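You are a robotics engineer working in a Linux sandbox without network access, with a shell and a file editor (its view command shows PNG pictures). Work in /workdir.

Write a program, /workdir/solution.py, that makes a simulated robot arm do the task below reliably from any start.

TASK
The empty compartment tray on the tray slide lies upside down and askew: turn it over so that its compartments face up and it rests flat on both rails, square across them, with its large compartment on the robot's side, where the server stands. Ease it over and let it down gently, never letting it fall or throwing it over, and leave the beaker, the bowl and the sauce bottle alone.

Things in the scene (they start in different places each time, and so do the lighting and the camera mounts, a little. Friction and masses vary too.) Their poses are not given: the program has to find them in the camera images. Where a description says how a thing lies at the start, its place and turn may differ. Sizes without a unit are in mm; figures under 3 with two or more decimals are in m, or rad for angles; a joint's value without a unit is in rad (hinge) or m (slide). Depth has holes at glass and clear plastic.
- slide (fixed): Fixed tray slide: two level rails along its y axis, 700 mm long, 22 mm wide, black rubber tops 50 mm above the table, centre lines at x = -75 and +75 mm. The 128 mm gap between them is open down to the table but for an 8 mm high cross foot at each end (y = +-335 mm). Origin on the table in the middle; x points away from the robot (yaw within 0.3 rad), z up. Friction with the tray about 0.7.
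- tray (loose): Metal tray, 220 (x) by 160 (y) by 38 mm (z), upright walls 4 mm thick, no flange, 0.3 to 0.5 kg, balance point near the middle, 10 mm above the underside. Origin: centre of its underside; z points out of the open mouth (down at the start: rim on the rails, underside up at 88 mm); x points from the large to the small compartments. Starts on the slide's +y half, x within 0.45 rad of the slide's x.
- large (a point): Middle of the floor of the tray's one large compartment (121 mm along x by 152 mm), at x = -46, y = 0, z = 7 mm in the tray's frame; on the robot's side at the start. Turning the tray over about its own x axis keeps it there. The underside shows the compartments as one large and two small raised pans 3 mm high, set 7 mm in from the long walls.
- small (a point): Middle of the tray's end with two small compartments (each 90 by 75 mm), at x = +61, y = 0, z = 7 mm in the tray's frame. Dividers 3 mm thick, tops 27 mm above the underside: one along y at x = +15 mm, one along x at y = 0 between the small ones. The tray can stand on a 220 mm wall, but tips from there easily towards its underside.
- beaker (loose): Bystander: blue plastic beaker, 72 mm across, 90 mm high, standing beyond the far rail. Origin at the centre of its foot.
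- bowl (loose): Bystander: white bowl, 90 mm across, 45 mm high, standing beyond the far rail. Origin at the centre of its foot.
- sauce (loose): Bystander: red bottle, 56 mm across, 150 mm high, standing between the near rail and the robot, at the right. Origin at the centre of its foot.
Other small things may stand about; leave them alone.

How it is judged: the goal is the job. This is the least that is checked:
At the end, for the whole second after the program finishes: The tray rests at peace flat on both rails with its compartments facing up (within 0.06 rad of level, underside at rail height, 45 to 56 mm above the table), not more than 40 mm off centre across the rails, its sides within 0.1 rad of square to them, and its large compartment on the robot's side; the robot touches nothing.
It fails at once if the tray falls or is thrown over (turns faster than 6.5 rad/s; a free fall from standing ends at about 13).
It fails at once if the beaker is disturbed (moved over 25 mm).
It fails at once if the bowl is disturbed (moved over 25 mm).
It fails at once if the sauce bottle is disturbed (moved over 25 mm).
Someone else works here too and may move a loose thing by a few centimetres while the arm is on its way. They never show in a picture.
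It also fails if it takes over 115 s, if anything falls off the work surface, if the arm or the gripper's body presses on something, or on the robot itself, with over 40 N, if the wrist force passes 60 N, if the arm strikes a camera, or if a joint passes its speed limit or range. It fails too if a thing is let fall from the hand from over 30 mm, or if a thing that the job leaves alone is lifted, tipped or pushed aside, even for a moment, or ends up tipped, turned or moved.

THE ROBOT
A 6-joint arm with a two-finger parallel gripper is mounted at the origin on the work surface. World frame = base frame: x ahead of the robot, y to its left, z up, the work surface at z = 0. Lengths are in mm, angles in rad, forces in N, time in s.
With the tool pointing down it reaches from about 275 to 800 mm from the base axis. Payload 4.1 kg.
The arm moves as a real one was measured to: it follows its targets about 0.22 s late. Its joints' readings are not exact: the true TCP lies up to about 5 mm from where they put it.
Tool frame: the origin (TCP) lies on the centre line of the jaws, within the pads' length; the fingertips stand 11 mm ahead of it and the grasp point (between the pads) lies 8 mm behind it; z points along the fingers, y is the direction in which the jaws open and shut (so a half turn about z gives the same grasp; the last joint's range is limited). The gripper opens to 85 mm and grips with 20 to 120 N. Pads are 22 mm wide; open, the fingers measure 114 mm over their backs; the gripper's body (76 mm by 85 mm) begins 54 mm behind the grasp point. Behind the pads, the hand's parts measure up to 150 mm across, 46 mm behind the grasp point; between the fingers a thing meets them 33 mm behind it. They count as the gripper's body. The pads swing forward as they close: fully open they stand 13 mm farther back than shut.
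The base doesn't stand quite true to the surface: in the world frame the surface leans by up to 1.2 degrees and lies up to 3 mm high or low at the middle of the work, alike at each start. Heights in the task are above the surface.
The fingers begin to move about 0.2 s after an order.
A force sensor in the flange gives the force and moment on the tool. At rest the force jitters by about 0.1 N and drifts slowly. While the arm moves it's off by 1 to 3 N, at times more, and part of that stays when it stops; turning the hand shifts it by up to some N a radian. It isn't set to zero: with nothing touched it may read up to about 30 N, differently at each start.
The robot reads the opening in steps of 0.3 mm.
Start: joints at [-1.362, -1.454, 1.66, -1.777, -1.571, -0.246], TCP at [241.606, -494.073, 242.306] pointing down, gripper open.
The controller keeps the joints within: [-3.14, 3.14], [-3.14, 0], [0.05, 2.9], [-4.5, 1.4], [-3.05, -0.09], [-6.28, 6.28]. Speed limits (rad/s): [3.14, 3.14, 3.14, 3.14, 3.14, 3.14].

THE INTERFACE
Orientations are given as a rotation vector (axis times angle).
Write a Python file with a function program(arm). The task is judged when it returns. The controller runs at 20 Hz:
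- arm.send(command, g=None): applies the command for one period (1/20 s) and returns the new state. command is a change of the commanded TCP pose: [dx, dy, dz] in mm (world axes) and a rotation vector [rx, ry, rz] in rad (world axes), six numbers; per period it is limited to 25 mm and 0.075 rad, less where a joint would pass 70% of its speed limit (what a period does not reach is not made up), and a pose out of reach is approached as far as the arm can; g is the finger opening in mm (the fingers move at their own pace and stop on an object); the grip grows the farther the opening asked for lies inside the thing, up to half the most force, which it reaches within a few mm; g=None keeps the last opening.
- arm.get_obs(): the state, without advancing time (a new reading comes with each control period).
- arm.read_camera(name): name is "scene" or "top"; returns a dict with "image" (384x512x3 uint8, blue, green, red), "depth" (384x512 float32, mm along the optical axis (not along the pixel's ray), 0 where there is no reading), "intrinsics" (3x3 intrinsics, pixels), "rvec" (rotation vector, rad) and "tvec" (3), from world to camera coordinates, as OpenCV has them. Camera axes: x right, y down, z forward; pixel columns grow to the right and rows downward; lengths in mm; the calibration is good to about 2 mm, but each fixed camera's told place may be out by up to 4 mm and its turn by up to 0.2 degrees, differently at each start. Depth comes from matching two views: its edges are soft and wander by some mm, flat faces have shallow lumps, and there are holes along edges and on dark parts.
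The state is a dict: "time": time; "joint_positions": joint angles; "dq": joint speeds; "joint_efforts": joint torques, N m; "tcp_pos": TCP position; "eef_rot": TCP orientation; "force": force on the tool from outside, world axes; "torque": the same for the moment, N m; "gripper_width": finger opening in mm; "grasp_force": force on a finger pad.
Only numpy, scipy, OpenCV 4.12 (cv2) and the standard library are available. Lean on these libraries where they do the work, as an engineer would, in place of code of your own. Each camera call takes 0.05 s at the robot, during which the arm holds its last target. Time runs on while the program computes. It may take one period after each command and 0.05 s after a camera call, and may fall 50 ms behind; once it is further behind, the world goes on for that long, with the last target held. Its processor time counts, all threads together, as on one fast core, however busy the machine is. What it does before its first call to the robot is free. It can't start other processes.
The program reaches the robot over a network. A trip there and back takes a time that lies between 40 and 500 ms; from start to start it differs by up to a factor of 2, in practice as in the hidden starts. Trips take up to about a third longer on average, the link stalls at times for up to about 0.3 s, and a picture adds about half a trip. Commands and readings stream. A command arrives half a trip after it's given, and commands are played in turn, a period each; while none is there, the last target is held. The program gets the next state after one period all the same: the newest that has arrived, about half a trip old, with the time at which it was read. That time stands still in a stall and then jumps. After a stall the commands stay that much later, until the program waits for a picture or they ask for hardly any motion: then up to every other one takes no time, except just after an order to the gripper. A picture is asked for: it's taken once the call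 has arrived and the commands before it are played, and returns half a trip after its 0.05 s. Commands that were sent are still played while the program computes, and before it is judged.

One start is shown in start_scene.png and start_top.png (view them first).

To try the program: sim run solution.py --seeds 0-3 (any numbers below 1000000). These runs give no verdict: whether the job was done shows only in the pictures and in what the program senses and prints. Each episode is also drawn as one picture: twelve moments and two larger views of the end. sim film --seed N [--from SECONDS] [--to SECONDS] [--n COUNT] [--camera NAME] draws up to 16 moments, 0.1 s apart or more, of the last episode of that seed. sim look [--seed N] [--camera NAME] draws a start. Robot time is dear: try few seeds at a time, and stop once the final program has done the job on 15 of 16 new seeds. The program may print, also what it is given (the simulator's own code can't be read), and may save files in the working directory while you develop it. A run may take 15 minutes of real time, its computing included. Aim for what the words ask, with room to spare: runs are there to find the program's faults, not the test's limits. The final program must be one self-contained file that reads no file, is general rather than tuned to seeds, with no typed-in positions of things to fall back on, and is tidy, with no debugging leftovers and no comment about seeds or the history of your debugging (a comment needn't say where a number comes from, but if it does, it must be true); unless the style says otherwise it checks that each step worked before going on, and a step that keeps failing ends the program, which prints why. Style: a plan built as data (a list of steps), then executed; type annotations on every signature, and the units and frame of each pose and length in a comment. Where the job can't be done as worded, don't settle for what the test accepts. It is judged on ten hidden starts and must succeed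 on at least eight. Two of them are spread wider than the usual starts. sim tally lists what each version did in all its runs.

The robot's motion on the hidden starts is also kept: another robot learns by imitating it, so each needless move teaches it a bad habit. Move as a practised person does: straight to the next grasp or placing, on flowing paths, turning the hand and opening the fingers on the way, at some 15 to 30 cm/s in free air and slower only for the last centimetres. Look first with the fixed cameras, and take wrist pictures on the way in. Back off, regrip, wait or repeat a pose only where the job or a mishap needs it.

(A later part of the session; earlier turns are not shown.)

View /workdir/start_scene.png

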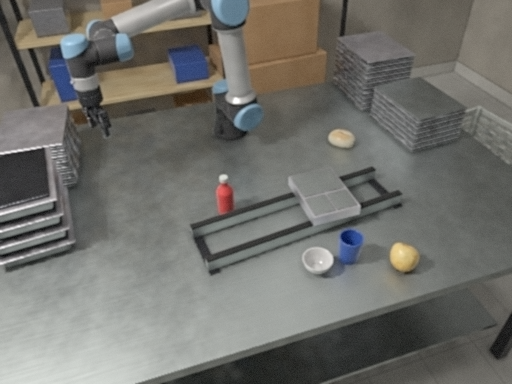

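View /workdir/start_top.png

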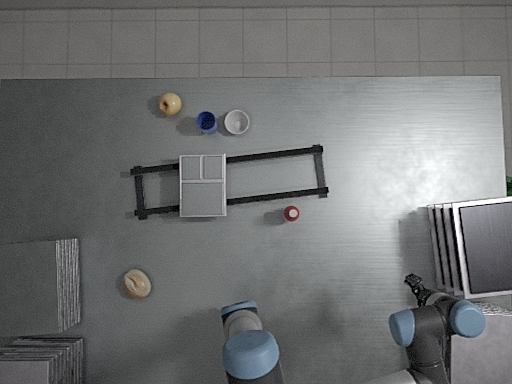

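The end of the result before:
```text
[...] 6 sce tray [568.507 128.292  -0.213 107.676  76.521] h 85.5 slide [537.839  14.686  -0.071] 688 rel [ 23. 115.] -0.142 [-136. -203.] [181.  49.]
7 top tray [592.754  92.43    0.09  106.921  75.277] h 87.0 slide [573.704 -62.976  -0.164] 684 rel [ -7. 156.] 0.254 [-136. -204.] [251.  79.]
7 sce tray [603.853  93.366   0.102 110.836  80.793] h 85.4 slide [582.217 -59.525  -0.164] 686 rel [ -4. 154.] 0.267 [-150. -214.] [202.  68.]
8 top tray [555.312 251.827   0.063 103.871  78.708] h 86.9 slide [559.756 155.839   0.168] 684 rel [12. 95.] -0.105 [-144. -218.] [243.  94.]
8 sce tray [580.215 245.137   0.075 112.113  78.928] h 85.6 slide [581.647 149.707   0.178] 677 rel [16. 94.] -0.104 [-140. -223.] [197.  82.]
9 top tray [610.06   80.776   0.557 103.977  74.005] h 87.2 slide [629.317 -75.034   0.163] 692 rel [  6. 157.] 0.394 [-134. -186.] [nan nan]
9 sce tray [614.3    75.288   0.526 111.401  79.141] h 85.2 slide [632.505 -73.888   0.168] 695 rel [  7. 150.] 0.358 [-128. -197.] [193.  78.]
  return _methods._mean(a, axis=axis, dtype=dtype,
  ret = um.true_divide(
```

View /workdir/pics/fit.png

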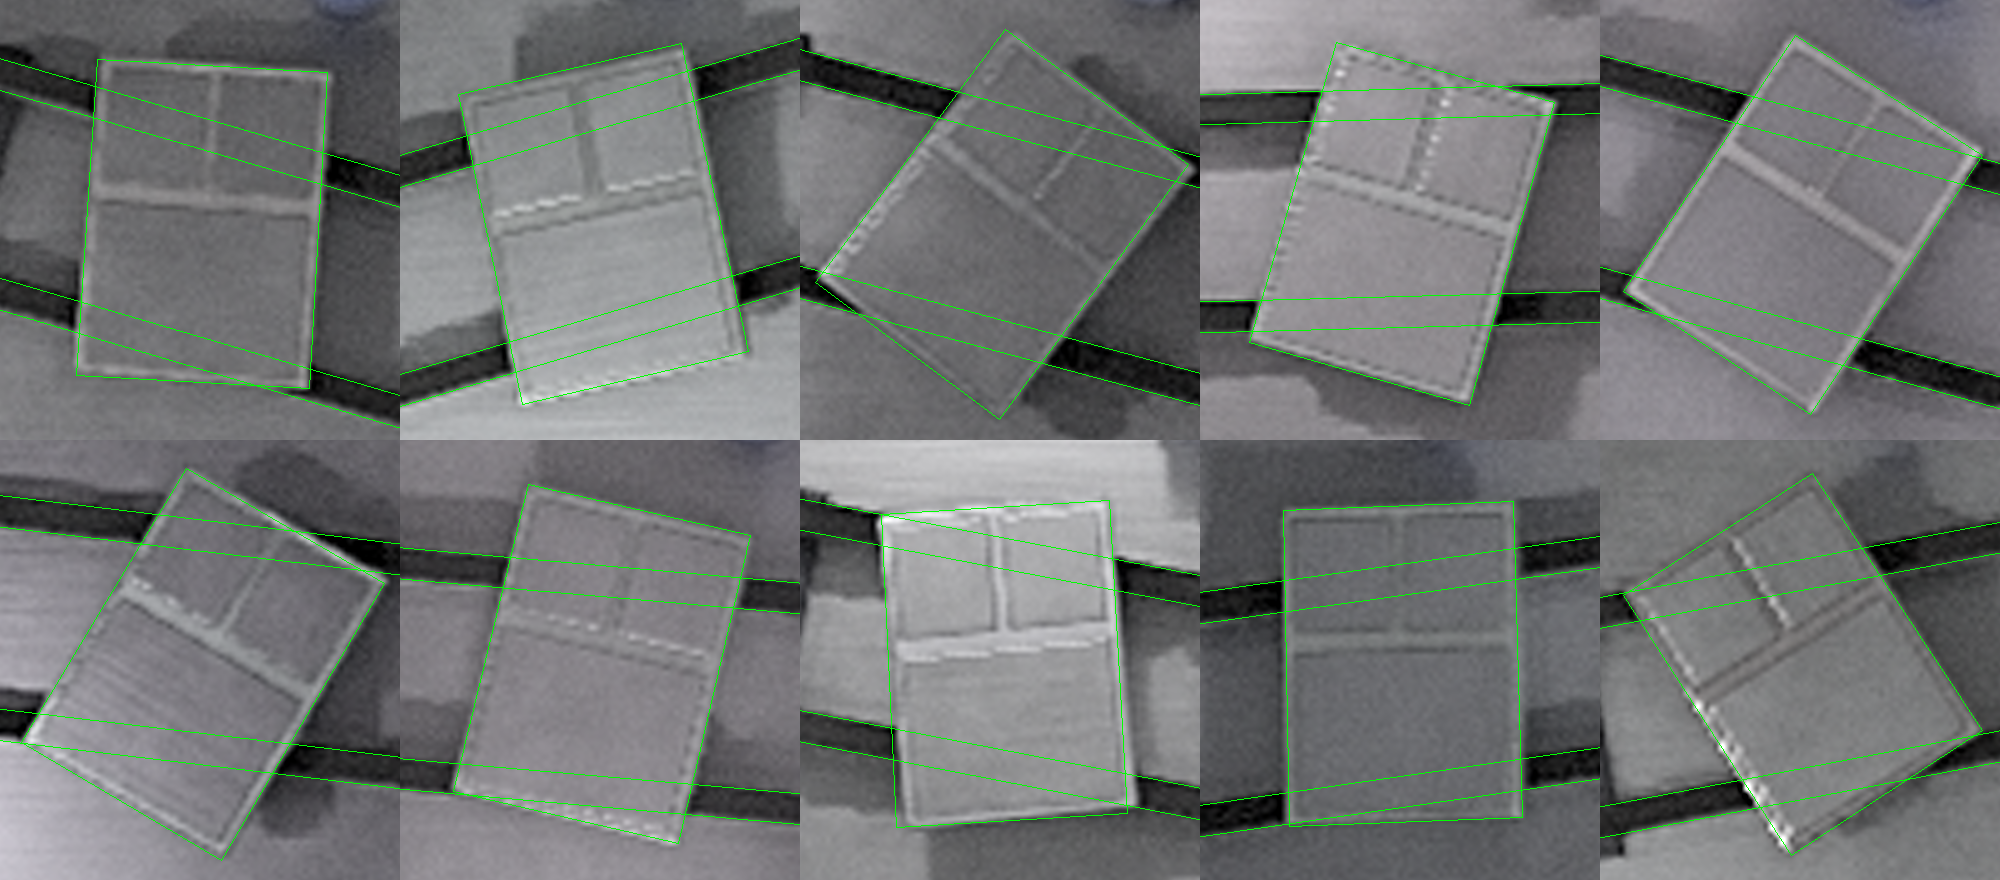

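```bash
cd /workdir; cat > solution.py <<'E'
"""Turn the compartment tray over on the tray slide, with a single grasp.

The hand slants down into the gap between the rails and slips around the tray's
long wall. The lower finger hinges the tray up on its far edge until it lies
parallel to the fingers, which then clamp it. The hand swings it over, squaring
it on the way, sets the far edge on the rails and lowers the held edge on the
lower finger.

Lengths are in mm, angles in rad, times in s, forces in N. A Pose is a 4x4 matrix.
Frames:
  world  the robot's base frame.
  slide  origin on the table in the middle of the slide, y along the rails, z up.
  box    origin in the middle of the tray's bounding box, x along the tray's x,
         z up while the tray lies on the rails.
  tool   origin at the TCP, z along the fingers, y across the jaws.
"""

from dataclasses import dataclass
from itertools import product
from typing import Any, Callable, Optional

import cv2
import numpy as np
from scipy import ndimage, optimize
from scipy.spatial.distance import cdist
from scipy.spatial.transform import Rotation, Slerp

Array = np.ndarray
Pose = np.ndarray
State = dict[str, Any]

# Slide and tray (mm, slide frame unless noted).
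RAIL_X, RAIL_HALF_WIDTH, RAIL_HALF_LENGTH, RAIL_TOP = 75.0, 11.0, 350.0, 50.0
TRAY_HALF = np.array([110.0, 80.0, 19.0])  # box frame
TRAY_THICKNESS = 2 * TRAY_HALF[2]
TRAY_TOP = RAIL_TOP + TRAY_THICKNESS

# Arm (mm, along its links): UR5e proportions, with the gripper on the flange.
SHOULDER_HEIGHT, UPPER_ARM, FOREARM = 162.5, 425.0, 392.2
WRIST_SIDESTEP, WRIST_LINK, WRIST_TO_TCP = 133.3, 99.7, 261.9

# Finger openings (mm).
OPEN, LOOSE, SQUEEZE = 85.0, 48.0, 30.0

# Distances of the manoeuvre (mm).
BITE = 23.0  # fingertips past the wall's outer face, along tool z
FINGER_GAP = 12.0  # lower pad below the tray while sliding in or out, along tool y
STAND_OFF = 75.0  # back from the bite along tool z, before and after the job
SWING_LIFT = 30.0  # tray above the rails in mid swing, slide z
SEAT = 4.0  # touch-down depth along slide z: the underside's edge is stepped
ROOM_FIXED, ROOM_LOOSE = 20.0, 40.0  # clearance wanted to the slide and to bystanders

# Pace.
PERIOD = 0.05  # s
RAMP = 0.3  # s to reach full speed
FAST, CARRY, SLOW, TOUCH = 280.0, 200.0, 90.0, 35.0  # mm/s at the TCP
TURN_RATE = 0.9  # rad/s of the hand
FINGER_RATE = 50.0  # mm/s of opening
FORCE_LIMIT = 25.0  # N of change within a step
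ATTEMPTS = 3

NEAR, FAR = -1, 1  # the long wall in the hand: towards slide -y or +y


class StepFailed(Exception):
    """A step did not do what it should; the message says why."""


# --------------------------------------------------------------------- geometry


def pose(position: Any = (0, 0, 0), rotvec: Any = (0, 0, 0)) -> Pose:
    """Pose from a position (mm) and a rotation vector (rad), in the caller's frame."""
    result = np.eye(4)
    result[:3, :3] = cv2.Rodrigues(np.array(rotvec, float))[0]
    result[:3, 3] = position
    return result


def flat_pose(place: Any, height: float) -> Pose:
    """Level pose from (x mm, y mm, yaw rad) and a height (mm), in the caller's frame."""
    return pose((place[0], place[1], height), (0, 0, place[2]))


def apply(transform: Pose, points: Array) -> Array:
    """Points (..., 3; mm) taken from a pose's own frame to its parent frame."""
    return points @ transform[:3, :3].T + transform[:3, 3]


def ease(s: float) -> float:
    """Smooth step from 0 to 1."""
    s = min(max(s, 0.0), 1.0)
    return s * s * (3 - 2 * s)


def lerp(a: Any, b: Any, s: float) -> Any:
    """The value a share s of the way from a to b."""
    return a + (b - a) * s


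# ------------------------------------------------------------------- perception


@dataclass(frozen=True)
class View:
    """One picture from the top camera, referred to a frame that lies on the table."""

    grey: Array  # (rows, columns) brightness
    points: Array  # (rows, columns, 3) mm, that frame
    eye: Array  # camera centre, mm, that frame
    projection: Array  # 3x4, from mm in that frame to pixels

    def within(self, frame: Pose) -> "View":
        """The same picture referred to another frame, given in this view's frame."""
        back = np.linalg.inv(frame)
        return View(self.grey, apply(back, self.points), apply(back, self.eye), self.projection @ frame)

    def at_height(self, mask: Array, height: float) -> Array:
        """Where the rays of the masked pixels cross a height: (n, 2) mm, view's frame."""
        rays = self.points[mask] - self.eye
        return (self.eye + rays * (height - self.eye[2]) / rays[:, 2:])[:, :2]

    def brightness(self, points: Array) -> Array:
        """The picture's brightness at points (..., 3; mm, view's frame)."""
        pixels = points @ self.projection[:, :3].T + self.projection[:, 3]
        rows_columns = [pixels[..., 1] / pixels[..., 2], pixels[..., 0] / pixels[..., 2]]
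        return ndimage.map_coordinates(self.grey, rows_columns, order=1, mode="nearest")


def table_view(picture: State) -> tuple[View, Pose]:
    """The picture in the world frame, and the pose of the table top (mm, world).

    The table's height is known better than the camera measures it, so the depth is
    scaled to put the middle of the work at z = 0; only the lean is taken from it.
    """
    camera = pose(np.ravel(picture["tvec"]), np.ravel(picture["rvec"]))
    intrinsics, depth = np.asarray(picture["intrinsics"]), picture["depth"]
    nearest = ndimage.distance_transform_edt(depth == 0, return_distances=False, return_indices=True)
    rows, columns = np.indices(depth.shape)
    pixels = np.stack([columns, rows, np.ones(depth.shape)], axis=-1)
    rays = pixels @ (np.linalg.inv(intrinsics).T @ camera[:3, :3]) * depth[tuple(nearest)][..., None]
    eye = np.linalg.inv(camera)[:3, 3]

    middle = np.array([550.0, 0.0, 0.0])  # middle of the arm's reach, mm, world
    near = (eye - middle + rays[::3, ::3]).reshape(-1, 3)
    near = near[np.all(np.abs(near) < (350, 550, 30), axis=1)]
    if len(near) < 1000:
        raise StepFailed("the table is not in the picture")
    design, keep = np.c_[near[:, :2], np.ones(len(near))], np.ones(len(near), bool)
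    for _ in range(4):
        plane = np.linalg.lstsq(design[keep], near[keep, 2], rcond=None)[0]
        residual = near[:, 2] - design @ plane
        keep = np.abs(residual) < 2.5 * residual[keep].std()

    grey = cv2.cvtColor(picture["image"], cv2.COLOR_BGR2GRAY).astype(float)
    view = View(grey, eye + rays * eye[2] / (eye[2] - plane[2]), eye, intrinsics @ camera[:3])
    return view, pose(middle, (plane[1], -plane[0], 0))


def outline(half_x: float, half_y: float, centre_x: float = 0.0) -> tuple[Array, Array]:
    """Points (n, 3; mm) around a rectangle in its own frame, and their outward normals."""
    points, normals = [], []
    for sign in (-1, 1):
        for y in np.arange(4 - half_y, half_y, 8):
            points.append((centre_x + sign * half_x, y, 0))
            normals.append((sign, 0, 0))
        for x in np.arange(4 - half_x, half_x, 8):
            points.append((centre_x + x, sign * half_y, 0))
            normals.append((0, sign, 0))
    return np.array(points), np.array(normals)


def snap(view: View, place: Array, edges: tuple[Array, Array], height: float, turn: float) -> Array:
    """Refine a place (x mm, y mm, yaw rad; view's frame) onto the picture's edges.

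    The edges lie at the given height (mm); the yaw is searched within +-turn (rad).
    """
    points, normals = edges
    for reach, swing in ((4.5, turn), (1.5, turn / 3)):
        shifts = np.array(list(product(*[np.linspace(-reach, reach, 7)] * 2, [0.0])))[:, None]
        trials = []
        for yaw in place[2] + np.linspace(-swing, swing, 7):
            frame = flat_pose((place[0], place[1], yaw), height)
            inside = view.brightness(apply(frame, points - 2 * normals) + shifts)
            outside = view.brightness(apply(frame, points + 2 * normals) + shifts)
            contrast = np.sqrt(np.abs(inside - outside)).mean(axis=1)
            trials.append((contrast.max(), *(place[:2] + shifts[contrast.argmax(), 0, :2]), yaw))
        place = np.array(max(trials)[1:])
    return place


def find_slide(view: View) -> Pose:
    """The slide's pose (mm) in the view's frame, from two lines at rail height."""
    x, y, z = np.moveaxis(view.points, -1, 0)
    beside_taller = ndimage.binary_dilation(z > RAIL_TOP + 18, iterations=4)
    mask = (np.abs(x) < 400) & (np.abs(y) < 650) & (z > RAIL_TOP - 18) & ~beside_taller
    points = view.at_height(mask, RAIL_TOP)

    span, gauge, votes = 800, int(2 * RAIL_X), []  # mm
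    for yaw in np.arange(-0.6, 0.6, 0.01):
        counts = np.histogram(points @ (np.cos(yaw), np.sin(yaw)), 2 * span, (-span, span))[0]
        counts = ndimage.uniform_filter1d(counts.astype(float), int(2 * RAIL_HALF_WIDTH))
        both = np.minimum(counts[:-gauge], counts[gauge:])
        votes.append((both.max(), both.argmax() + RAIL_X - span, yaw))
    _, across, yaw = max(votes)
    x_axis, y_axis = np.array([np.cos(yaw), np.sin(yaw)]), np.array([-np.sin(yaw), np.cos(yaw)])
    on_rails = np.abs(np.abs(points @ x_axis - across) - RAIL_X) < RAIL_HALF_WIDTH
    along = np.sort(points[on_rails] @ y_axis)
    if len(along) < 300:
        raise StepFailed("the rails are not in the picture")
    ends = np.searchsorted(along, along + 2 * RAIL_HALF_LENGTH) - 1
    first = np.argmax(ends - np.arange(len(along)))
    place = np.r_[across * x_axis + (along[first] + along[ends[first]]) / 2 * y_axis, yaw]

    rails = [outline(RAIL_HALF_WIDTH, RAIL_HALF_LENGTH, x) for x in (-RAIL_X, RAIL_X)]
    edges = np.vstack([rail[0] for rail in rails]), np.vstack([rail[1] for rail in rails])
    return flat_pose(snap(view, place, edges, RAIL_TOP, 0.015), 0.0)


@dataclass(frozen=True)
class Tray:
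    """The tray as seen on the rails."""

    place: Array  # x mm, y mm, yaw rad; slide frame
    floor: float  # height of the surface seen inside its outline, mm, slide z
    lean: float  # of that surface, rad from level

    @property
    def upright(self) -> bool:
        """Whether the compartments face up."""
        return self.floor < RAIL_TOP + TRAY_HALF[2]


def find_tray(view: View) -> Tray:
    """The tray, either way up, in a view referred to the slide frame."""
    x, y, z = np.moveaxis(view.points, -1, 0)
    raised = (np.abs(x) < 180) & (np.abs(y) < 420) & (z > 35) & (z < TRAY_TOP + 20)
    wider_than_rails = cv2.getStructuringElement(cv2.MORPH_ELLIPSE, (13, 13))
    labels, count = ndimage.label(cv2.morphologyEx(raised.astype(np.uint8), cv2.MORPH_OPEN, wider_than_rails))
    if count == 0:
        raise StepFailed("there is no tray on the slide")
    blob = labels == 1 + np.bincount(labels.ravel())[1:].argmax()
    rim = view.at_height(blob & ~ndimage.binary_erosion(blob), TRAY_TOP)

    def misfit(place: Array) -> Array:
        """Distance (mm) of the blob's border from the tray's outline at a place (slide frame)."""
        local = (rim - place[:2]) @ flat_pose(place, 0)[:2, :2]
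        return (np.abs(local) - TRAY_HALF[:2]).max(axis=1)

    fits = [optimize.least_squares(misfit, [*rim.mean(axis=0), yaw], loss="cauchy", f_scale=4) for yaw in (-0.4, 0.4)]
    fit = min(fits, key=lambda result: result.cost)
    if np.median(np.abs(fit.fun)) > 8:
        raise StepFailed("what lies on the slide does not have the outline of a flat tray")
    place = snap(view, fit.x, outline(*TRAY_HALF[:2]), TRAY_TOP - 2, 0.06)

    local = apply(np.linalg.inv(flat_pose(place, 0)), view.points[blob])
    local = local[np.all(np.abs(local[:, :2]) < TRAY_HALF[:2] - 20, axis=1)]
    slope = np.linalg.lstsq(np.c_[local[:, :2], np.ones(len(local))], local[:, 2], rcond=None)[0]
    return Tray(place, float(np.median(local[:, 2])), float(np.hypot(*slope[:2])))


def find_bystanders(view: View, tray: Tray) -> Array:
    """Tops of the things around the slide as columns: (n, 3) mm, slide frame."""
    x, y, z = np.moveaxis(view.points, -1, 0)
    on_tray = np.abs(apply(np.linalg.inv(flat_pose(tray.place, 0)), view.points)[..., :2]) < TRAY_HALF[:2] + 15
    on_slide = (np.abs(x) < RAIL_X + 25) & (np.abs(y) < RAIL_HALF_LENGTH + 15) & (z < RAIL_TOP + 15)
    labels, _ = ndimage.label((z > 20) & ~on_slide & ~on_tray.all(axis=-1))
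    robot = np.unique(labels[z > 220])
    points = view.points[(labels > 0) & ~np.isin(labels, robot) & (np.abs(x) < 400) & (np.abs(y) < 600)]
    points = points[np.argsort(-points[:, 2])]
    return points[np.unique(np.round(points[:, :2] / 10), axis=0, return_index=True)[1]]


@dataclass(frozen=True)
class Scene:
    """What the camera has shown."""

    slide: Pose  # mm, world
    tray: Tray
    bystanders: Array  # (n, 3) column tops, mm, slide frame


def survey(picture: State, earlier: Optional[Scene]) -> Scene:
    """The scene in a picture; the slide and what the arm now hides carry over from earlier."""
    view, table = table_view(picture)
    slide = earlier.slide if earlier else table @ find_slide(view.within(table))
    view = view.within(slide)
    tray = find_tray(view)
    bystanders = find_bystanders(view, tray)
    return Scene(slide, tray, np.vstack([bystanders, earlier.bystanders]) if earlier else bystanders)


# ------------------------------------------------------------------ hand poses


def fingertip(opening: float) -> float:
    """The fingertips' place along tool z (mm): they swing back as the opening (mm) grows."""
    link = 57.0  # mm
    return 11.0 - link + np.sqrt(link**2 - (opening / 2 - 6.0) ** 2)


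@dataclass(frozen=True)
class Grasp:
    """How the hand takes the tray's long wall, and where it puts the tray."""

    slant: float  # fingers below the horizontal at the pick and at the placing, rad
    offset: float  # of the pads along the wall, mm, box x
    heading: float  # fingers off square to the wall, rad about box z
    goal: Array  # x mm, y mm, yaw rad of the turned tray; slide frame


def hinged(place: Array, side: int, angle: float) -> Pose:
    """Box pose (mm, slide frame) with one long wall raised by an angle (rad) about the other."""
    edge = np.array([0, -side * TRAY_HALF[1], -TRAY_HALF[2]])  # mm, box frame
    return flat_pose(place, RAIL_TOP + TRAY_HALF[2]) @ pose(edge, (side * angle, 0, 0)) @ pose(-edge)


def hand_at(
    place: Array, side: int, grasp: Grasp, angle: float, opening: float, gap: float = 0.0, back: float = 0.0
) -> Pose:
    """Tool pose (mm, slide frame) with the lower pad under a wall raised by an angle (rad).

    The pad lies gap (mm, tool y) below the wall and back (mm, tool z) short of its bite.
    """
    contact = apply(hinged(place, side, angle), np.array([grasp.offset, side * TRAY_HALF[1], -TRAY_HALF[2]]))
    roll = -grasp.slant if side == NEAR else grasp.slant - np.pi
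    frame = flat_pose((*contact[:2], place[2]), contact[2]) @ pose(rotvec=(roll, 0, 0))
    frame = frame @ pose(rotvec=(0, 0, grasp.heading)) @ pose(rotvec=(-np.pi / 2, 0, 0))
    return frame @ pose((0, side * (opening / 2 - gap), BITE - fingertip(opening) - back))


def swung(start: Array, grasp: Grasp, u: float) -> Pose:
    """Box pose (mm, slide frame) a share u through the swing from a start place (slide frame)."""
    first, last = hinged(start, NEAR, grasp.slant)[:3, 3], hinged(grasp.goal, FAR, grasp.slant)[:3, 3]
    roll = lerp(grasp.slant, np.pi - grasp.slant, ease(u))
    squared = ease(1.4 * u)
    x, y = lerp(first[0], last[0], squared), lerp(first[1], last[1], ease(u))
    z = first[2] + TRAY_HALF[1] * (np.sin(roll) - np.sin(grasp.slant))
    z += SWING_LIFT * np.sin(np.pi * u) - SEAT * ease(u)
    return flat_pose((x, y, lerp(start[2], grasp.goal[2], squared)), z) @ pose(rotvec=(-roll, 0, 0))


# -------------------------------------------------------------------- clearance


def hand_spheres(opening: float) -> Array:
    """Spheres (x, y, z, radius; mm, tool frame) that cover the hand at an opening (mm)."""
    pad, tip = opening / 2, fingertip(opening)
    finger = [
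        (5, pad + 4, tip - 5, 6),
        (5, pad + 8, tip - 22, 7),
        (14, pad + 8, tip - 45, 7),
        (7, pad + 25, tip - 51, 8),
        (7, pad + 23, -80, 9),
        (7, 62, -100, 9),
    ]
    fingers = [(i * x, j * y, z, r) for x, y, z, r in finger for i in (-1, 1) for j in (-1, 1)]
    return np.array(fingers + [(0, 0, z, 44) for z in np.linspace(-95, -WRIST_TO_TCP - 20, 6)])


def arm_spheres(tool: Pose) -> Array:
    """Spheres (x, y, z, radius; mm, world) on the wrist and forearm for a tool pose (world)."""
    wrist = tool[:3, 3] - WRIST_TO_TCP * tool[:3, 2]
    pan = np.arctan2(wrist[1], wrist[0]) - np.arcsin(min(1.0, WRIST_SIDESTEP / np.hypot(*wrist[:2])))
    out, side = np.array([np.cos(pan), np.sin(pan), 0]), np.array([-np.sin(pan), np.cos(pan), 0])
    link = np.cross(tool[:3, 2], side)
    link /= np.linalg.norm(link)
    knee = wrist - WRIST_LINK * link
    forearm_end = knee - WRIST_SIDESTEP * side
    reach, rise = forearm_end @ out, forearm_end[2] - SHOULDER_HEIGHT
    span = np.hypot(reach, rise)
    if span > UPPER_ARM + FOREARM - 15:
        raise StepFailed("the tray is out of reach")
    pitch = np.arctan2(rise, reach) + np.arccos((UPPER_ARM**2 + span**2 - FOREARM**2) / (2 * UPPER_ARM * span))
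    elbow = UPPER_ARM * np.cos(pitch) * out + (0, 0, SHOULDER_HEIGHT + UPPER_ARM * np.sin(pitch))
    centres = np.vstack(
        [
            np.linspace(wrist + 15 * link, knee - 15 * link, 4),
            np.linspace(knee, forearm_end - 20 * side, 5),
            np.linspace(forearm_end, elbow, 8),
        ]
    )
    return np.c_[centres, np.full(len(centres), 44.0)]


def clearance(scene: Scene, tool: Pose, hand: Array) -> tuple[float, float]:
    """The robot's distance (mm) from the slide and table, and from the bystanders.

    The tool pose is in the slide frame, the hand's spheres in the tool frame.
    """
    arm = arm_spheres(scene.slide @ tool)
    centres = np.vstack([apply(tool, hand[:, :3]), apply(np.linalg.inv(scene.slide), arm[:, :3])])
    radii = np.r_[hand[:, 3], arm[:, 3]]
    beside = np.abs(np.abs(centres[:, 0]) - RAIL_X) - RAIL_HALF_WIDTH
    to_rail = np.hypot(np.maximum(beside, 0), np.maximum(centres[:, 2] - RAIL_TOP, 0))
    fixed = np.minimum(to_rail, centres[:, 2] + 4) - radii
    return float(fixed.min()), float((distance_to_bystanders(scene, centres) - radii).min())


def distance_to_bystanders(scene: Scene, points: Array) -> Array:
    """Each point's (mm, slide frame) distance (mm) from the nearest bystander."""
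    above = np.maximum(points[:, 2:] - scene.bystanders[:, 2], 0)
    squared = cdist(points[:, :2], scene.bystanders[:, :2], "sqeuclidean") + above**2
    return np.sqrt(squared.min(axis=1, initial=np.inf))


def choose_grasp(scene: Scene) -> Grasp:
    """The plainest grasp that leaves room to the rails and the bystanders at both ends."""
    place, hand = scene.tray.place, hand_spheres(OPEN)
    goal = np.array([0.0, 30.0, 0.0])  # mm, mm, rad; slide frame
    options = [
        Grasp(slant, offset, heading, goal)
        for slant in (0.48, 0.55, 0.62)
        for offset in np.arange(-40.0, 41.0, 8.0)
        for heading in np.linspace(-0.3, 0.3, 7)
    ]

    def awkwardness(grasp: Grasp) -> float:
        """Cost of a grasp in mm of clearance that it would have to gain."""
        return 0.008 * grasp.offset**2 + 25 * grasp.heading**2 + 25 * (grasp.slant - 0.48)

    best, best_cost, best_room = options[0], np.inf, 0.0
    for grasp in sorted(options, key=awkwardness):
        if awkwardness(grasp) >= best_cost:
            break
        ends = [hand_at(at, side, grasp, 0.0, OPEN, FINGER_GAP) for at, side in ((place, NEAR), (goal, FAR))]
        fixed, loose = np.min([clearance(scene, tool, hand) for tool in ends], axis=0)
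        cost = awkwardness(grasp) + max(ROOM_FIXED - fixed, 0) + 0.5 * max(ROOM_LOOSE - loose, 0)
        if cost < best_cost:
            best, best_cost, best_room = grasp, cost, min(fixed, loose)
    if best_room < 4:
        raise StepFailed("there is no room for the hand at the tray")
    return best


# ------------------------------------------------------------------------ steps

Waypoint = tuple[Pose, float]  # tool pose (mm, slide frame) and finger opening (mm)
Path = Callable[[float], Waypoint]  # over 0..1


@dataclass(frozen=True)
class Step:
    """One stroke of the plan."""

    name: str
    path: Path
    speed: float  # mm/s at the TCP
    landing: float  # mm/s at the path's end
    done: Callable[[State], bool]  # awaited at the path's end
    carrying: bool = False


def holds_tray(state: State) -> bool:
    """Whether the fingers press on something as thick as the tray."""
    return state["grasp_force"] > 15 and abs(state["gripper_width"] - TRAY_THICKNESS) < 5


def hand_is_free(state: State) -> bool:
    """Whether the fingers press on nothing."""
    return state["grasp_force"] < 10


def approach_step(scene: Scene, grasp: Grasp, start: Pose) -> Step:
    """An arc from a tool pose (mm, slide frame) over the bystanders to the stand-off."""
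    end = hand_at(scene.tray.place, NEAR, grasp, 0.0, OPEN, FINGER_GAP, STAND_OFF)
    turn = Slerp([0, 1], Rotation.from_matrix([start[:3, :3], end[:3, :3]]))
    a, d, hand = start[:3, 3], end[:3, 3], hand_spheres(OPEN)
    length = np.linalg.norm(d - a)

    def arc(rise: float) -> Path:
        """The Bezier arc whose inner control points are raised by rise (mm, slide z)."""
        b = np.r_[lerp(a, d, 0.35)[:2], a[2] + rise]
        c = d - 0.2 * length * end[:3, 2] + (0, 0, rise)

        def path(s: float) -> Waypoint:
            position = (1 - s) ** 3 * a + 3 * s * (1 - s) * lerp(b, c, s) + s**3 * d
            return pose(position, turn(ease(s)).as_rotvec()), OPEN

        return path

    def room(path: Path) -> float:
        """Least distance (mm) from the bystanders along a path."""
        return min(clearance(scene, path(s)[0], hand)[1] for s in np.linspace(0, 1, 25))

    wanted = min(1.5 * ROOM_LOOSE, *(clearance(scene, tool, hand)[1] - 5 for tool in (start, end)))
    for rise in (0.0, 40.0, 80.0, 120.0, 180.0):
        if room(arc(rise)) >= wanted:
            return Step("approach", arc(rise), FAST, FAST, hand_is_free)
    raise StepFailed("there is no clear way to the tray")


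def turning_steps(scene: Scene, grasp: Grasp, start: Pose) -> list[Step]:
    """The plan from a tool pose (mm, slide frame) near the stand-off to the end of the job."""
    place, goal, slant = scene.tray.place, grasp.goal, grasp.slant
    bitten = hand_at(place, NEAR, grasp, 0.0, OPEN, FINGER_GAP)
    turn = Slerp([0, 1], Rotation.from_matrix([start[:3, :3], bitten[:3, :3]]))
    astray = apply(np.linalg.inv(bitten), start[:3, 3])  # mm, tool frame at the bite
    in_hand = np.linalg.inv(hinged(place, NEAR, slant)) @ hand_at(place, NEAR, grasp, slant, TRAY_THICKNESS)

    def slip_in(s: float) -> Waypoint:
        lined_up = ease(1.8 * s)
        position = apply(bitten, astray * (1 - lined_up, 1 - lined_up, 1 - s))
        return pose(position, turn(lined_up).as_rotvec()), OPEN

    def hinge_up(s: float) -> Waypoint:
        opening = float(np.interp(s, (0, 0.1, 0.8, 1), (OPEN, OPEN, LOOSE, SQUEEZE)))
        angle = float(np.interp(s, (0, 0.12, 0.9, 1), (0, 0, slant, slant)))
        gap = float(np.interp(s, (0, 0.12), (FINGER_GAP, 0)))
        return hand_at(place, NEAR, grasp, angle, max(opening, TRAY_THICKNESS), gap), opening

    def swing(s: float) -> Waypoint:
        return swung(place, grasp, s) @ in_hand, SQUEEZE

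    def let_down(s: float) -> Waypoint:
        opening = float(np.interp(s, (0, 0.2, 0.85, 1), (SQUEEZE, LOOSE, OPEN, OPEN)))
        angle = float(np.interp(s, (0, 0.15, 0.88, 1), (slant, slant, 0, 0)))
        gap = float(np.interp(s, (0.88, 1), (0, FINGER_GAP)))
        tool = hand_at(goal, FAR, grasp, angle, max(opening, TRAY_THICKNESS), gap)
        return pose((0, 0, -SEAT * (1 - s))) @ tool, opening

    def withdraw(s: float) -> Waypoint:
        return hand_at(goal, FAR, grasp, 0.0, OPEN, FINGER_GAP, STAND_OFF * s), OPEN

    return [
        Step("slip around the wall", slip_in, 1.5 * SLOW, TOUCH, hand_is_free),
        Step("hinge up and clamp", hinge_up, SLOW, SLOW, holds_tray),
        Step("swing over", swing, CARRY, TOUCH, holds_tray, carrying=True),
        Step("let down", let_down, 0.8 * SLOW, TOUCH, hand_is_free),
        Step("withdraw", withdraw, 1.5 * SLOW, 1.5 * SLOW, hand_is_free),
    ]


# -------------------------------------------------------------------- execution


def timetable(step: Step) -> Array:
    """The path parameter at each control period, within the speed limits and eased at both ends."""
    shares = np.linspace(0, 1, 61)
    tools, openings = map(np.array, zip(*map(step.path, shares)))
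    moves = np.linalg.norm(np.diff(tools[:, :3, 3], axis=0), axis=1)
    rotations = Rotation.from_matrix(tools[:, :3, :3])
    turns = (rotations[1:] * rotations[:-1].inv()).magnitude()
    speeds = np.minimum(step.speed, step.landing + 3.0 * (moves.sum() - moves.cumsum()))
    spans = np.max([moves / speeds, turns / TURN_RATE, np.abs(np.diff(openings)) / FINGER_RATE], axis=0)
    clock = np.r_[0, np.cumsum(spans + 1e-6)]
    pace = np.convolve(np.ones(int(np.ceil(clock[-1] / PERIOD))), np.hanning(round(RAMP / PERIOD) + 2)[1:-1])
    return np.interp(pace.cumsum() / pace.sum() * clock[-1], clock, shares)


class Robot:
    """The arm, with a record of the pose it has been told to take."""

    def __init__(self, arm: Any) -> None:
        self.arm = arm
        self.state: State = arm.get_obs()
        self.target = pose(self.state["tcp_pos"], self.state["eef_rot"])  # mm, world

    def command(self, tool: Pose, opening: Optional[float]) -> None:
        """Spend one period going to a tool pose (mm, world) and a finger opening (mm)."""
        turn = Rotation.from_matrix(tool[:3, :3] @ self.target[:3, :3].T).as_rotvec()
        self.state = self.arm.send(np.r_[tool[:3, 3] - self.target[:3, 3], turn], opening)
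        self.target = tool

    def run(self, step: Step, slide: Pose) -> None:
        """Play a step on the slide (pose in mm, world) and check that it worked."""
        force = np.array(self.state["force"])
        for share in timetable(step):
            tool, opening = step.path(share)
            self.command(slide @ tool, opening)
            if np.linalg.norm(self.state["force"] - force) > FORCE_LIMIT:
                raise StepFailed(f"{step.name}: the hand ran into something")
        for _ in range(round(2.0 / PERIOD)):
            if step.done(self.state):
                return
            self.command(self.target, None)
        raise StepFailed(f"{step.name}: fingers at {self.state['gripper_width']:.0f} mm")


def program(arm: Any) -> None:
    """Turn the tray over."""
    robot = Robot(arm)
    scene = survey(arm.read_camera("top"), None)
    grasp = choose_grasp(scene)
    print(scene.tray, grasp)
    robot.run(approach_step(scene, grasp, np.linalg.inv(scene.slide) @ robot.target), scene.slide)
    scene = survey(arm.read_camera("top"), scene)
    grasp = choose_grasp(scene)
    print(scene.tray, grasp)
    for step in turning_steps(scene, grasp, np.linalg.inv(scene.slide) @ robot.target):
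        print(step.name, robot.state["time"])
        robot.run(step, scene.slide)
    print(survey(arm.read_camera("top"), scene).tray)
E
cat > dev/off.py <<'E'
import sys,pickle,time;sys.path.insert(0,'.')
from solution import *
np.set_printoptions(precision=3,suppress=True,linewidth=170)
def ik(T):
    w=T[:3,3]-WRIST_TO_TCP*T[:3,2];pan=np.arctan2(w[1],w[0])-np.arcsin(WRIST_SIDESTEP/np.hypot(*w[:2]))
    out=np.array([np.cos(pan),np.sin(pan),0]);side=np.array([-np.sin(pan),np.cos(pan),0]);l=np.cross(T[:3,2],side);l/=np.linalg.norm(l)
    f=w-WRIST_LINK*l;r,z=f@out,f[2]-162.5;sp=np.hypot(r,z)
    q2=-(np.arctan2(z,r)+np.arccos((425**2+sp**2-392.2**2)/(2*425*sp)));q3=np.pi-np.arccos((425**2+392.2**2-sp**2)/(2*425*392.2))
    q4=-np.pi/2-np.arctan2(l[2],l@out)-q2-q3;q5=-np.arccos(T[:3,2]@side);q6=np.arctan2(l@T[:3,1],l@T[:3,0])
    return np.array([pan,q2,q3,q4,q5,q6])
def audit(sc,T0,v=True):
    t=time.process_time();g=choose_grasp(sc);t1=time.process_time();a=approach_step(sc,g,np.linalg.inv(sc.slide)@T0);t2=time.process_time()
    steps=[a]+turning_steps(sc,g,a.path(1)[0]);out=[];prev=None;W=[]
    for st in steps:
        ws=[st.path(s) for s in timetable(st)];W+=ws
        c=np.min([clearance(sc,T,hand_spheres(max(o,38))) for T,o in ws],0);out.append((round(len(ws)*.05,1),int(c[0]),int(min(c[1],999))))
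    Q=np.unwrap([ik(sc.slide@T) for T,o in W],axis=0);P=np.array([T[:3,3] for T,o in W])
    if v: print('  ',g.slant,g.offset,round(g.heading,2),out,'dq',abs(np.diff(Q,axis=0)).max(0)*20,'v %.0f'%(np.linalg.norm(np.diff(P,axis=0),axis=1).max()*20),'cpu %.2f %.2f'%(t1-t,t2-t1))
    return g,out,Q
if __name__=='__main__':
  for s in range(10):
    d=pickle.load(open(f'data/s{s}.pkl','rb'));t=time.process_time();sc=survey(d['top'],None)
    print(s,sc.slide[:3,3],np.arctan2(sc.slide[1,0],sc.slide[0,0]).round(3),sc.tray,len(sc.bystanders),sc.bystanders[:,2].max().round(),'cpu %.2f'%(time.process_time()-t))
    T0=pose(d['obs']['tcp_pos'],d['obs']['eef_rot']);g,o,Q=audit(sc,T0)
  print(Q[0],Q.min(0),Q.max(0))
E
OMP_NUM_THREADS=1 python3 dev/off.py
```

```text
0 [ 536.213 -138.85    -1.458] -0.293 Tray(place=array([  9.359, 160.173,   0.209]), floor=88.20593328539053, lean=0.036081317600383626) 268 153.0 cpu 0.30
   0.48 -8.0 -0.1 [(2.3, 22, 80), (1.1, 19, 72), (1.5, 21, 72), (3.1, 67, 136), (1.7, 25, 127), (0.9, 25, 127)] dq [0.439 0.641 0.263 0.726 0.942 0.944] v 279 cpu 0.01 0.02
1 [480.985 121.55    1.151] 0.27 Tray(place=array([ -6.101, 101.437,  -0.087]), floor=87.54762167974287, lean=0.008258003816591575) 396 165.0 cpu 0.31
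   0.48 0.0 0.0 [(2.9, 29, 61), (1.1, 25, 57), (1.5, 25, 58), (3.1, 69, 116), (1.7, 25, 91), (0.9, 25, 90)] dq [0.518 0.559 0.305 0.611 0.897 0.865] v 280 cpu 0.00 0.06
2 [451.628 -59.379  -1.486] -0.245 Tray(place=array([  3.443, 136.836,  -0.398]), floor=87.00095152454766, lean=0.028332522981661983) 355 156.0 cpu 0.15
   0.48 8.0 0.3 [(2.2, 20, 59), (1.1, 17, 51), (1.5, 18, 51), (3.1, 63, 119), (1.7, 18, 117), (0.9, 14, 116)] dq [0.448 0.487 0.547 0.462 0.759 0.865] v 274 cpu 0.10 0.02
3 [527.158 -41.713  -0.473] 0.05 Tray(place=array([-11.253, 103.61 ,  -0.307]), floor=87.08989551775757, lean=0.0061597926501236735) 303 153.0 cpu 0.15
   0.48 16.0 0.2 [(2.7, 20, 59), (1.1, 17, 57), (1.5, 18, 58), (3.1, 61, 96), (1.7, 17, 154), (0.9, 15, 154)] dq [0.439 0.433 0.347 0.623 0.821 0.848] v 277 cpu 0.15 0.10
4 [598.881  50.12    0.781] -0.257 Tray(place=array([ 3.525, 94.202, -0.286]), floor=87.05146675236459, lean=0.012294005486376833) 322 166.0 cpu 0.17
Traceback (most recent call last):
  File "/workdir/dev/off.py", line 24, in <module>
    T0=pose(d['obs']['tcp_pos'],d['obs']['eef_rot']);g,o,Q=audit(sc,T0)
                                                           ~~~~~^^^^^^^
  File "/workdir/dev/off.py", line 16, in audit
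    c=np.min([clearance(sc,T,hand_spheres(max(o,38))) for T,o in ws],0);out.append((round(len(ws)*.05,1),int(c[0]),int(min(c[1],999))))
              ~~~~~~~~~^^^^^^^^^^^^^^^^^^^^^^^^^^^^^^
  File "/workdir/solution.py", line 391, in clearance
    arm = arm_spheres(scene.slide @ tool)
  File "/workdir/solution.py", line 373, in arm_spheres
    raise StepFailed("the tray is out of reach")
solution.StepFailed: the tray is out of reach
```

```bash
cd /workdir; python3 - <<'E'
import re
s=open('solution.py').read()
a=s.index('def arm_spheres'); b=s.index('# ------------------------------------------------------------------------ steps')
s=s[:a]+'''def arm_spheres(tool: Pose) -> tuple[Array, float]:
    """Spheres (x, y, z, radius; mm, world) on the wrist and forearm for a tool pose (world).

    Also gives the reach (mm) that the arm has to spare there.
    """
    wrist = tool[:3, 3] - WRIST_TO_TCP * tool[:3, 2]
    pan = np.arctan2(wrist[1], wrist[0]) - np.arcsin(min(1.0, WRIST_SIDESTEP / np.hypot(*wrist[:2])))
    out, side = np.array([np.cos(pan), np.sin(pan), 0]), np.array([-np.sin(pan), np.cos(pan), 0])
    link = np.cross(tool[:3, 2], side)
    link /= np.linalg.norm(link)
    knee = wrist - WRIST_LINK * link
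    forearm_end = knee - WRIST_SIDESTEP * side
    reach, rise = forearm_end @ out, forearm_end[2] - SHOULDER_HEIGHT
    span = np.hypot(reach, rise)
    bend = np.arccos(min(1.0, (UPPER_ARM**2 + span**2 - FOREARM**2) / (2 * UPPER_ARM * span)))
    pitch = np.arctan2(rise, reach) + bend
    elbow = UPPER_ARM * np.cos(pitch) * out + (0, 0, SHOULDER_HEIGHT + UPPER_ARM * np.sin(pitch))
    links = [(wrist + 15 * link, knee - 15 * link), (knee, forearm_end - 20 * side), (forearm_end, elbow)]
    centres = np.vstack([lerp(a, b, np.arange(7)[:, None] / 6) for a, b in links])
    return np.c_[centres, np.full(len(centres), 44.0)], UPPER_ARM + FOREARM - span


class Room(NamedTuple):
    """What the robot has to spare in one posture, in mm."""

    fixed: float  # to the rails and the table
    loose: float  # to the bystanders
    reach: float  # to a stretched elbow


def distance_to_bystanders(scene: Scene, points: Array) -> Array:
    """Each point's (mm, slide frame) distance (mm) from the nearest bystander."""
    above = np.maximum(points[:, 2:] - scene.bystanders[:, 2], 0)
    squared = cdist(points[:, :2], scene.bystanders[:, :2], "sqeuclidean") + above**2
    return np.sqrt(squared.min(axis=1, initial=1e6))


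def room_at(scene: Scene, tool: Pose) -> Room:
    """The room around the robot with its open hand at a tool pose (mm, slide frame)."""
    arm, reach = arm_spheres(scene.slide @ tool)
    centres = np.vstack([apply(tool, OPEN_HAND[:, :3]), apply(np.linalg.inv(scene.slide), arm[:, :3])])
    radii = np.r_[OPEN_HAND[:, 3], arm[:, 3]]
    beside = np.abs(np.abs(centres[:, 0]) - RAIL_X) - RAIL_HALF_WIDTH
    to_rail = np.hypot(np.maximum(beside, 0), np.maximum(centres[:, 2] - RAIL_TOP, 0))
    fixed = np.minimum(to_rail, centres[:, 2] + 4) - radii
    return Room(fixed.min(), (distance_to_bystanders(scene, centres) - radii).min(), reach)


def choose_goal(scene: Scene) -> Array:
    """Where the tray goes (x mm, y mm, yaw rad; slide frame): mid slide, if room and reach allow."""
    border = outline(*TRAY_HALF[:2])[0]

    def cost(goal: Array) -> float:
        """Room and reach that a goal (slide frame) lacks, in mm."""
        room = distance_to_bystanders(scene, apply(flat_pose(goal, RAIL_TOP), border)).min()
        reach = room_at(scene, hand_at(goal, FAR, Grasp(SLANTS[0], 0, 0, goal), 0, OPEN, 0, STAND_OFF)).reach
        return 2 * max(ROOM_LOOSE - room, 0) + max(ROOM_REACH - reach, 0) + 0.1 * abs(goal[1])

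    return min((np.array([0.0, y, 0.0]) for y in np.arange(-120, 121, 15)), key=cost)


def choose_grasp(scene: Scene) -> Grasp:
    """The plainest grasp that leaves room to the rails and the bystanders at both ends."""
    place, goal = scene.tray.place, choose_goal(scene)
    options = [Grasp(*option, goal) for option in product(SLANTS, range(-40, 41, 8), np.linspace(-0.3, 0.3, 7))]

    def awkwardness(grasp: Grasp) -> float:
        """Cost of a grasp, in mm of clearance that it would have to gain."""
        return 0.008 * grasp.offset**2 + 25 * grasp.heading**2 + 25 * (grasp.slant - SLANTS[0])

    best, best_cost, best_room = options[0], np.inf, 0.0
    for grasp in sorted(options, key=awkwardness):
        if awkwardness(grasp) >= best_cost:
            break
        ends = [hand_at(at, side, grasp, 0.0, OPEN, FINGER_GAP) for at, side in ((place, NEAR), (goal, FAR))]
        room = Room(*np.min([room_at(scene, tool) for tool in ends], axis=0))
        lack = np.maximum(np.subtract((ROOM_FIXED, ROOM_LOOSE, ROOM_REACH), room), 0)
        cost = awkwardness(grasp) + lack @ (1.0, 0.5, 0.3)
        if cost < best_cost:
            best, best_cost, best_room = grasp, cost, min(room)
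    if best_room < 4:
        raise StepFailed("there is no room for the hand at the tray")
    return best


'''+s[b:]
s=s.replace('Callable, Optional','Callable, NamedTuple, Optional')
s=s.replace("\n\ndef arm_spheres","\n\nOPEN_HAND = hand_spheres(OPEN)\n\n\ndef arm_spheres",1)
s=s.replace("to the slide and to bystanders\n","to the slide and to bystanders\nROOM_REACH = 50.0  # reach wanted to spare\nSLANTS = (0.48, 0.55, 0.62)  # rad: how far below the horizontal the fingers may point\n")
s=s.replace("a, d, hand = start[:3, 3], end[:3, 3], hand_spheres(OPEN)","a, d = start[:3, 3], end[:3, 3]")
s=s.replace("clearance(scene, path(s)[0], hand)[1]","room_at(scene, path(s)[0]).loose").replace("clearance(scene, tool, hand)[1]","room_at(scene, tool).loose")
s=s.replace('''        return hand_at(goal, FAR, grasp, 0.0, OPEN, FINGER_GAP, STAND_OFF * s), OPEN''','''        back, up = 0.7 * STAND_OFF * s * (2 - s), 0.6 * STAND_OFF * s**3  # mm: tool z, slide z
        return pose((0, 0, up)) @ hand_at(goal, FAR, grasp, 0.0, OPEN, FINGER_GAP, back), OPEN''')
open('solution.py','w').write(s)
o=open('dev/off.py').read()
o=o.replace("clearance(sc,T,hand_spheres(max(o,38)))","room_at(sc,T)").replace("int(min(c[1],999))","int(c[1]),int(c[2])").replace("g.slant,g.offset","g.goal[1],g.slant,g.offset")
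open('dev/off.py','w').write(o)
E
OMP_NUM_THREADS=1 python3 dev/off.py
cat > dev/wrap.py <<'E'

_inner = program
def program(arm):
    import pickle
    log = {'s': [], 'p': [], 'c': []}
    class W:
        def get_obs(self): return arm.get_obs()
        def send(self, c, g=None):
            s = arm.send(c, g); log['s'].append(s); log['c'].append((np.array(c), g)); return s
        def read_camera(self, n):
            p = arm.read_camera(n); log['p'].append((len(log['s']), n, p, arm.get_obs())); return p
    w = W()
    try:
        _inner(w)
    finally:
        k = int(abs(log['p'][0][2]['tvec']).sum()*1000)
        pickle.dump(log, open(f'data/run_{k}.pkl', 'wb')); print('log', k)
E
cat > dev/go.sh <<'E'
cd /workdir; cat ${2:-solution.py} dev/wrap.py > dev/try.py; sim run dev/try.py --seeds $1 | tee data/last.txt
awk '/^seed/{s=$2+0} /^ *log /{system("mv data/run_"$2".pkl data/r"s".pkl")}' data/last.txt
E
```

```text
0 [ 536.213 -138.85    -1.458] -0.293 Tray(place=array([  9.359, 160.173,   0.209]), floor=88.20593328539053, lean=0.036081317600383626) 268 153.0 cpu 0.16
   0.0 0.48 -8 -0.1 [(2.3, 22, 80, 258), (1.1, 19, 72, 268), (1.5, 21, 72, 288), (3.1, 52, 136, 288), (1.7, 25, 133, 317), (1.0, 25, 133, 287)] dq [0.417 0.638 0.217 0.703 0.942 0.919] v 279 cpu 0.02 0.02
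1 [480.985 121.55    1.151] 0.27 Tray(place=array([ -6.101, 101.437,  -0.087]), floor=87.54762167974287, lean=0.008258003816591575) 396 165.0 cpu 0.13
   -60.0 0.48 0 0.0 [(2.9, 29, 61, 265), (1.1, 25, 58, 354), (1.5, 25, 58, 373), (3.1, 56, 116, 312), (1.7, 25, 97, 383), (1.0, 25, 97, 353)] dq [0.44  0.534 0.305 0.677 0.904 0.795] v 280 cpu 0.01 0.03
2 [451.628 -59.379  -1.486] -0.245 Tray(place=array([  3.443, 136.836,  -0.398]), floor=87.00095152454766, lean=0.028332522981661983) 355 156.0 cpu 0.10
   0.0 0.48 8 0.3 [(2.2, 20, 59, 265), (1.1, 17, 51, 434), (1.5, 18, 51, 443), (3.1, 49, 119, 247), (1.7, 18, 127, 254), (1.0, 16, 127, 215)] dq [0.428 0.469 0.553 0.462 0.766 0.861] v 274 cpu 0.07 0.01
3 [527.158 -41.713  -0.473] 0.05 Tray(place=array([-11.253, 103.61 ,  -0.307]), floor=87.08989551775757, lean=0.0061597926501236735) 303 153.0 cpu 0.11
   0.0 0.48 16 0.2 [(2.7, 20, 59, 216), (1.1, 17, 57, 301), (1.5, 18, 57, 322), (3.1, 47, 96, 227), (1.7, 17, 141, 276), (1.0, 16, 141, 244)] dq [0.417 0.419 0.361 0.623 0.829 0.796] v 277 cpu 0.09 0.04
4 [598.881  50.12    0.781] -0.257 Tray(place=array([ 3.525, 94.202, -0.286]), floor=87.05146675236459, lean=0.012294005486376833) 322 166.0 cpu 0.12
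   45.0 0.48 0 0.3 [(2.7, 32, 64, 265), (1.1, 22, 40, 333), (1.5, 22, 41, 337), (3.1, 54, 103, 49), (1.7, 24, 75, 49), (1.0, 23, 75, 8)] dq [0.375 0.562 0.862 0.651 0.797 0.794] v 280 cpu 0.03 0.03
5 [458.974  51.947  -0.262] -0.132 Tray(place=array([-13.021,  95.207,  -0.412]), floor=87.34303932978811, lean=0.010684026761327221) 398 168.0 cpu 0.23
   0.0 0.48 16 0.3 [(2.5, 10, 44, 265), (1.1, 6, 39, 457), (1.5, 7, 40, 464), (3.1, 44, 86, 214), (1.7, 10, 56, 214), (1.0, 8, 55, 174)] dq [0.459 0.496 0.601 0.714 0.759 0.853] v 275 cpu 0.23 0.03
6 [525.267  10.342  -0.196] -0.073 Tray(place=array([ 13.74 , 125.457,  -0.155]), floor=87.45808972969033, lean=0.007656334641241522) 344 150.0 cpu 0.14
   0.0 0.48 0 0.0 [(2.7, 36, 70, 264), (1.1, 25, 45, 385), (1.5, 25, 46, 394), (3.1, 64, 113, 274), (1.7, 25, 105, 286), (1.0, 25, 101, 251)] dq [0.439 0.477 0.348 0.748 0.894 0.713] v 279 cpu 0.01 0.04
7 [574.711 -64.794  -0.214] -0.162 Tray(place=array([ -4.052, 156.486,   0.29 ]), floor=87.94833996661737, lean=0.016515104396560374) 284 152.0 cpu 0.11
   0.0 0.48 -8 -0.1 [(2.6, 20, 63, 220), (1.1, 20, 83, 231), (1.5, 21, 83, 254), (3.1, 55, 137, 254), (1.7, 25, 104, 293), (1.0, 25, 94, 263)] dq [0.4   0.642 0.256 0.795 0.929 0.931] v 279 cpu 0.02 0.02
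8 [561.798 158.331   1.587] 0.172 Tray(place=array([11.149, 95.087, -0.11 ]), floor=87.65912319991013, lean=0.01687971362507399) 346 156.0 cpu 0.13
   -75.0 0.48 0 0.0 [(3.1, 41, 60, 265), (1.1, 25, 41, 311), (1.5, 25, 41, 323), (3.1, 64, 110, 237), (1.7, 25, 110, 277), (1.0, 25, 110, 247)] dq [0.394 0.44  0.292 0.645 0.898 0.705] v 277 cpu 0.02 0.04
9 [632.269 -76.831   0.013] 0.165 Tray(place=array([  7.457, 161.143,   0.374]), floor=88.0220031562088, lean=0.02063051949763197) 353 152.0 cpu 0.12
   0.0 0.48 -16 -0.2 [(2.9, 13, 68, 98), (1.1, 10, 79, 113), (1.5, 12, 79, 149), (3.1, 47, 140, 149), (1.7, 17, 146, 364), (1.0, 16, 146, 364)] dq [0.386 0.726 0.528 1.15  0.953 0.773] v 277 cpu 0.17 0.03
[-1.36  -1.454  1.659 -1.776 -1.571  0.244] [-1.36  -1.506  0.994 -3.212 -2.62   0.18 ] [ 0.17  -0.703  1.991 -0.884 -0.857  1.291]
```

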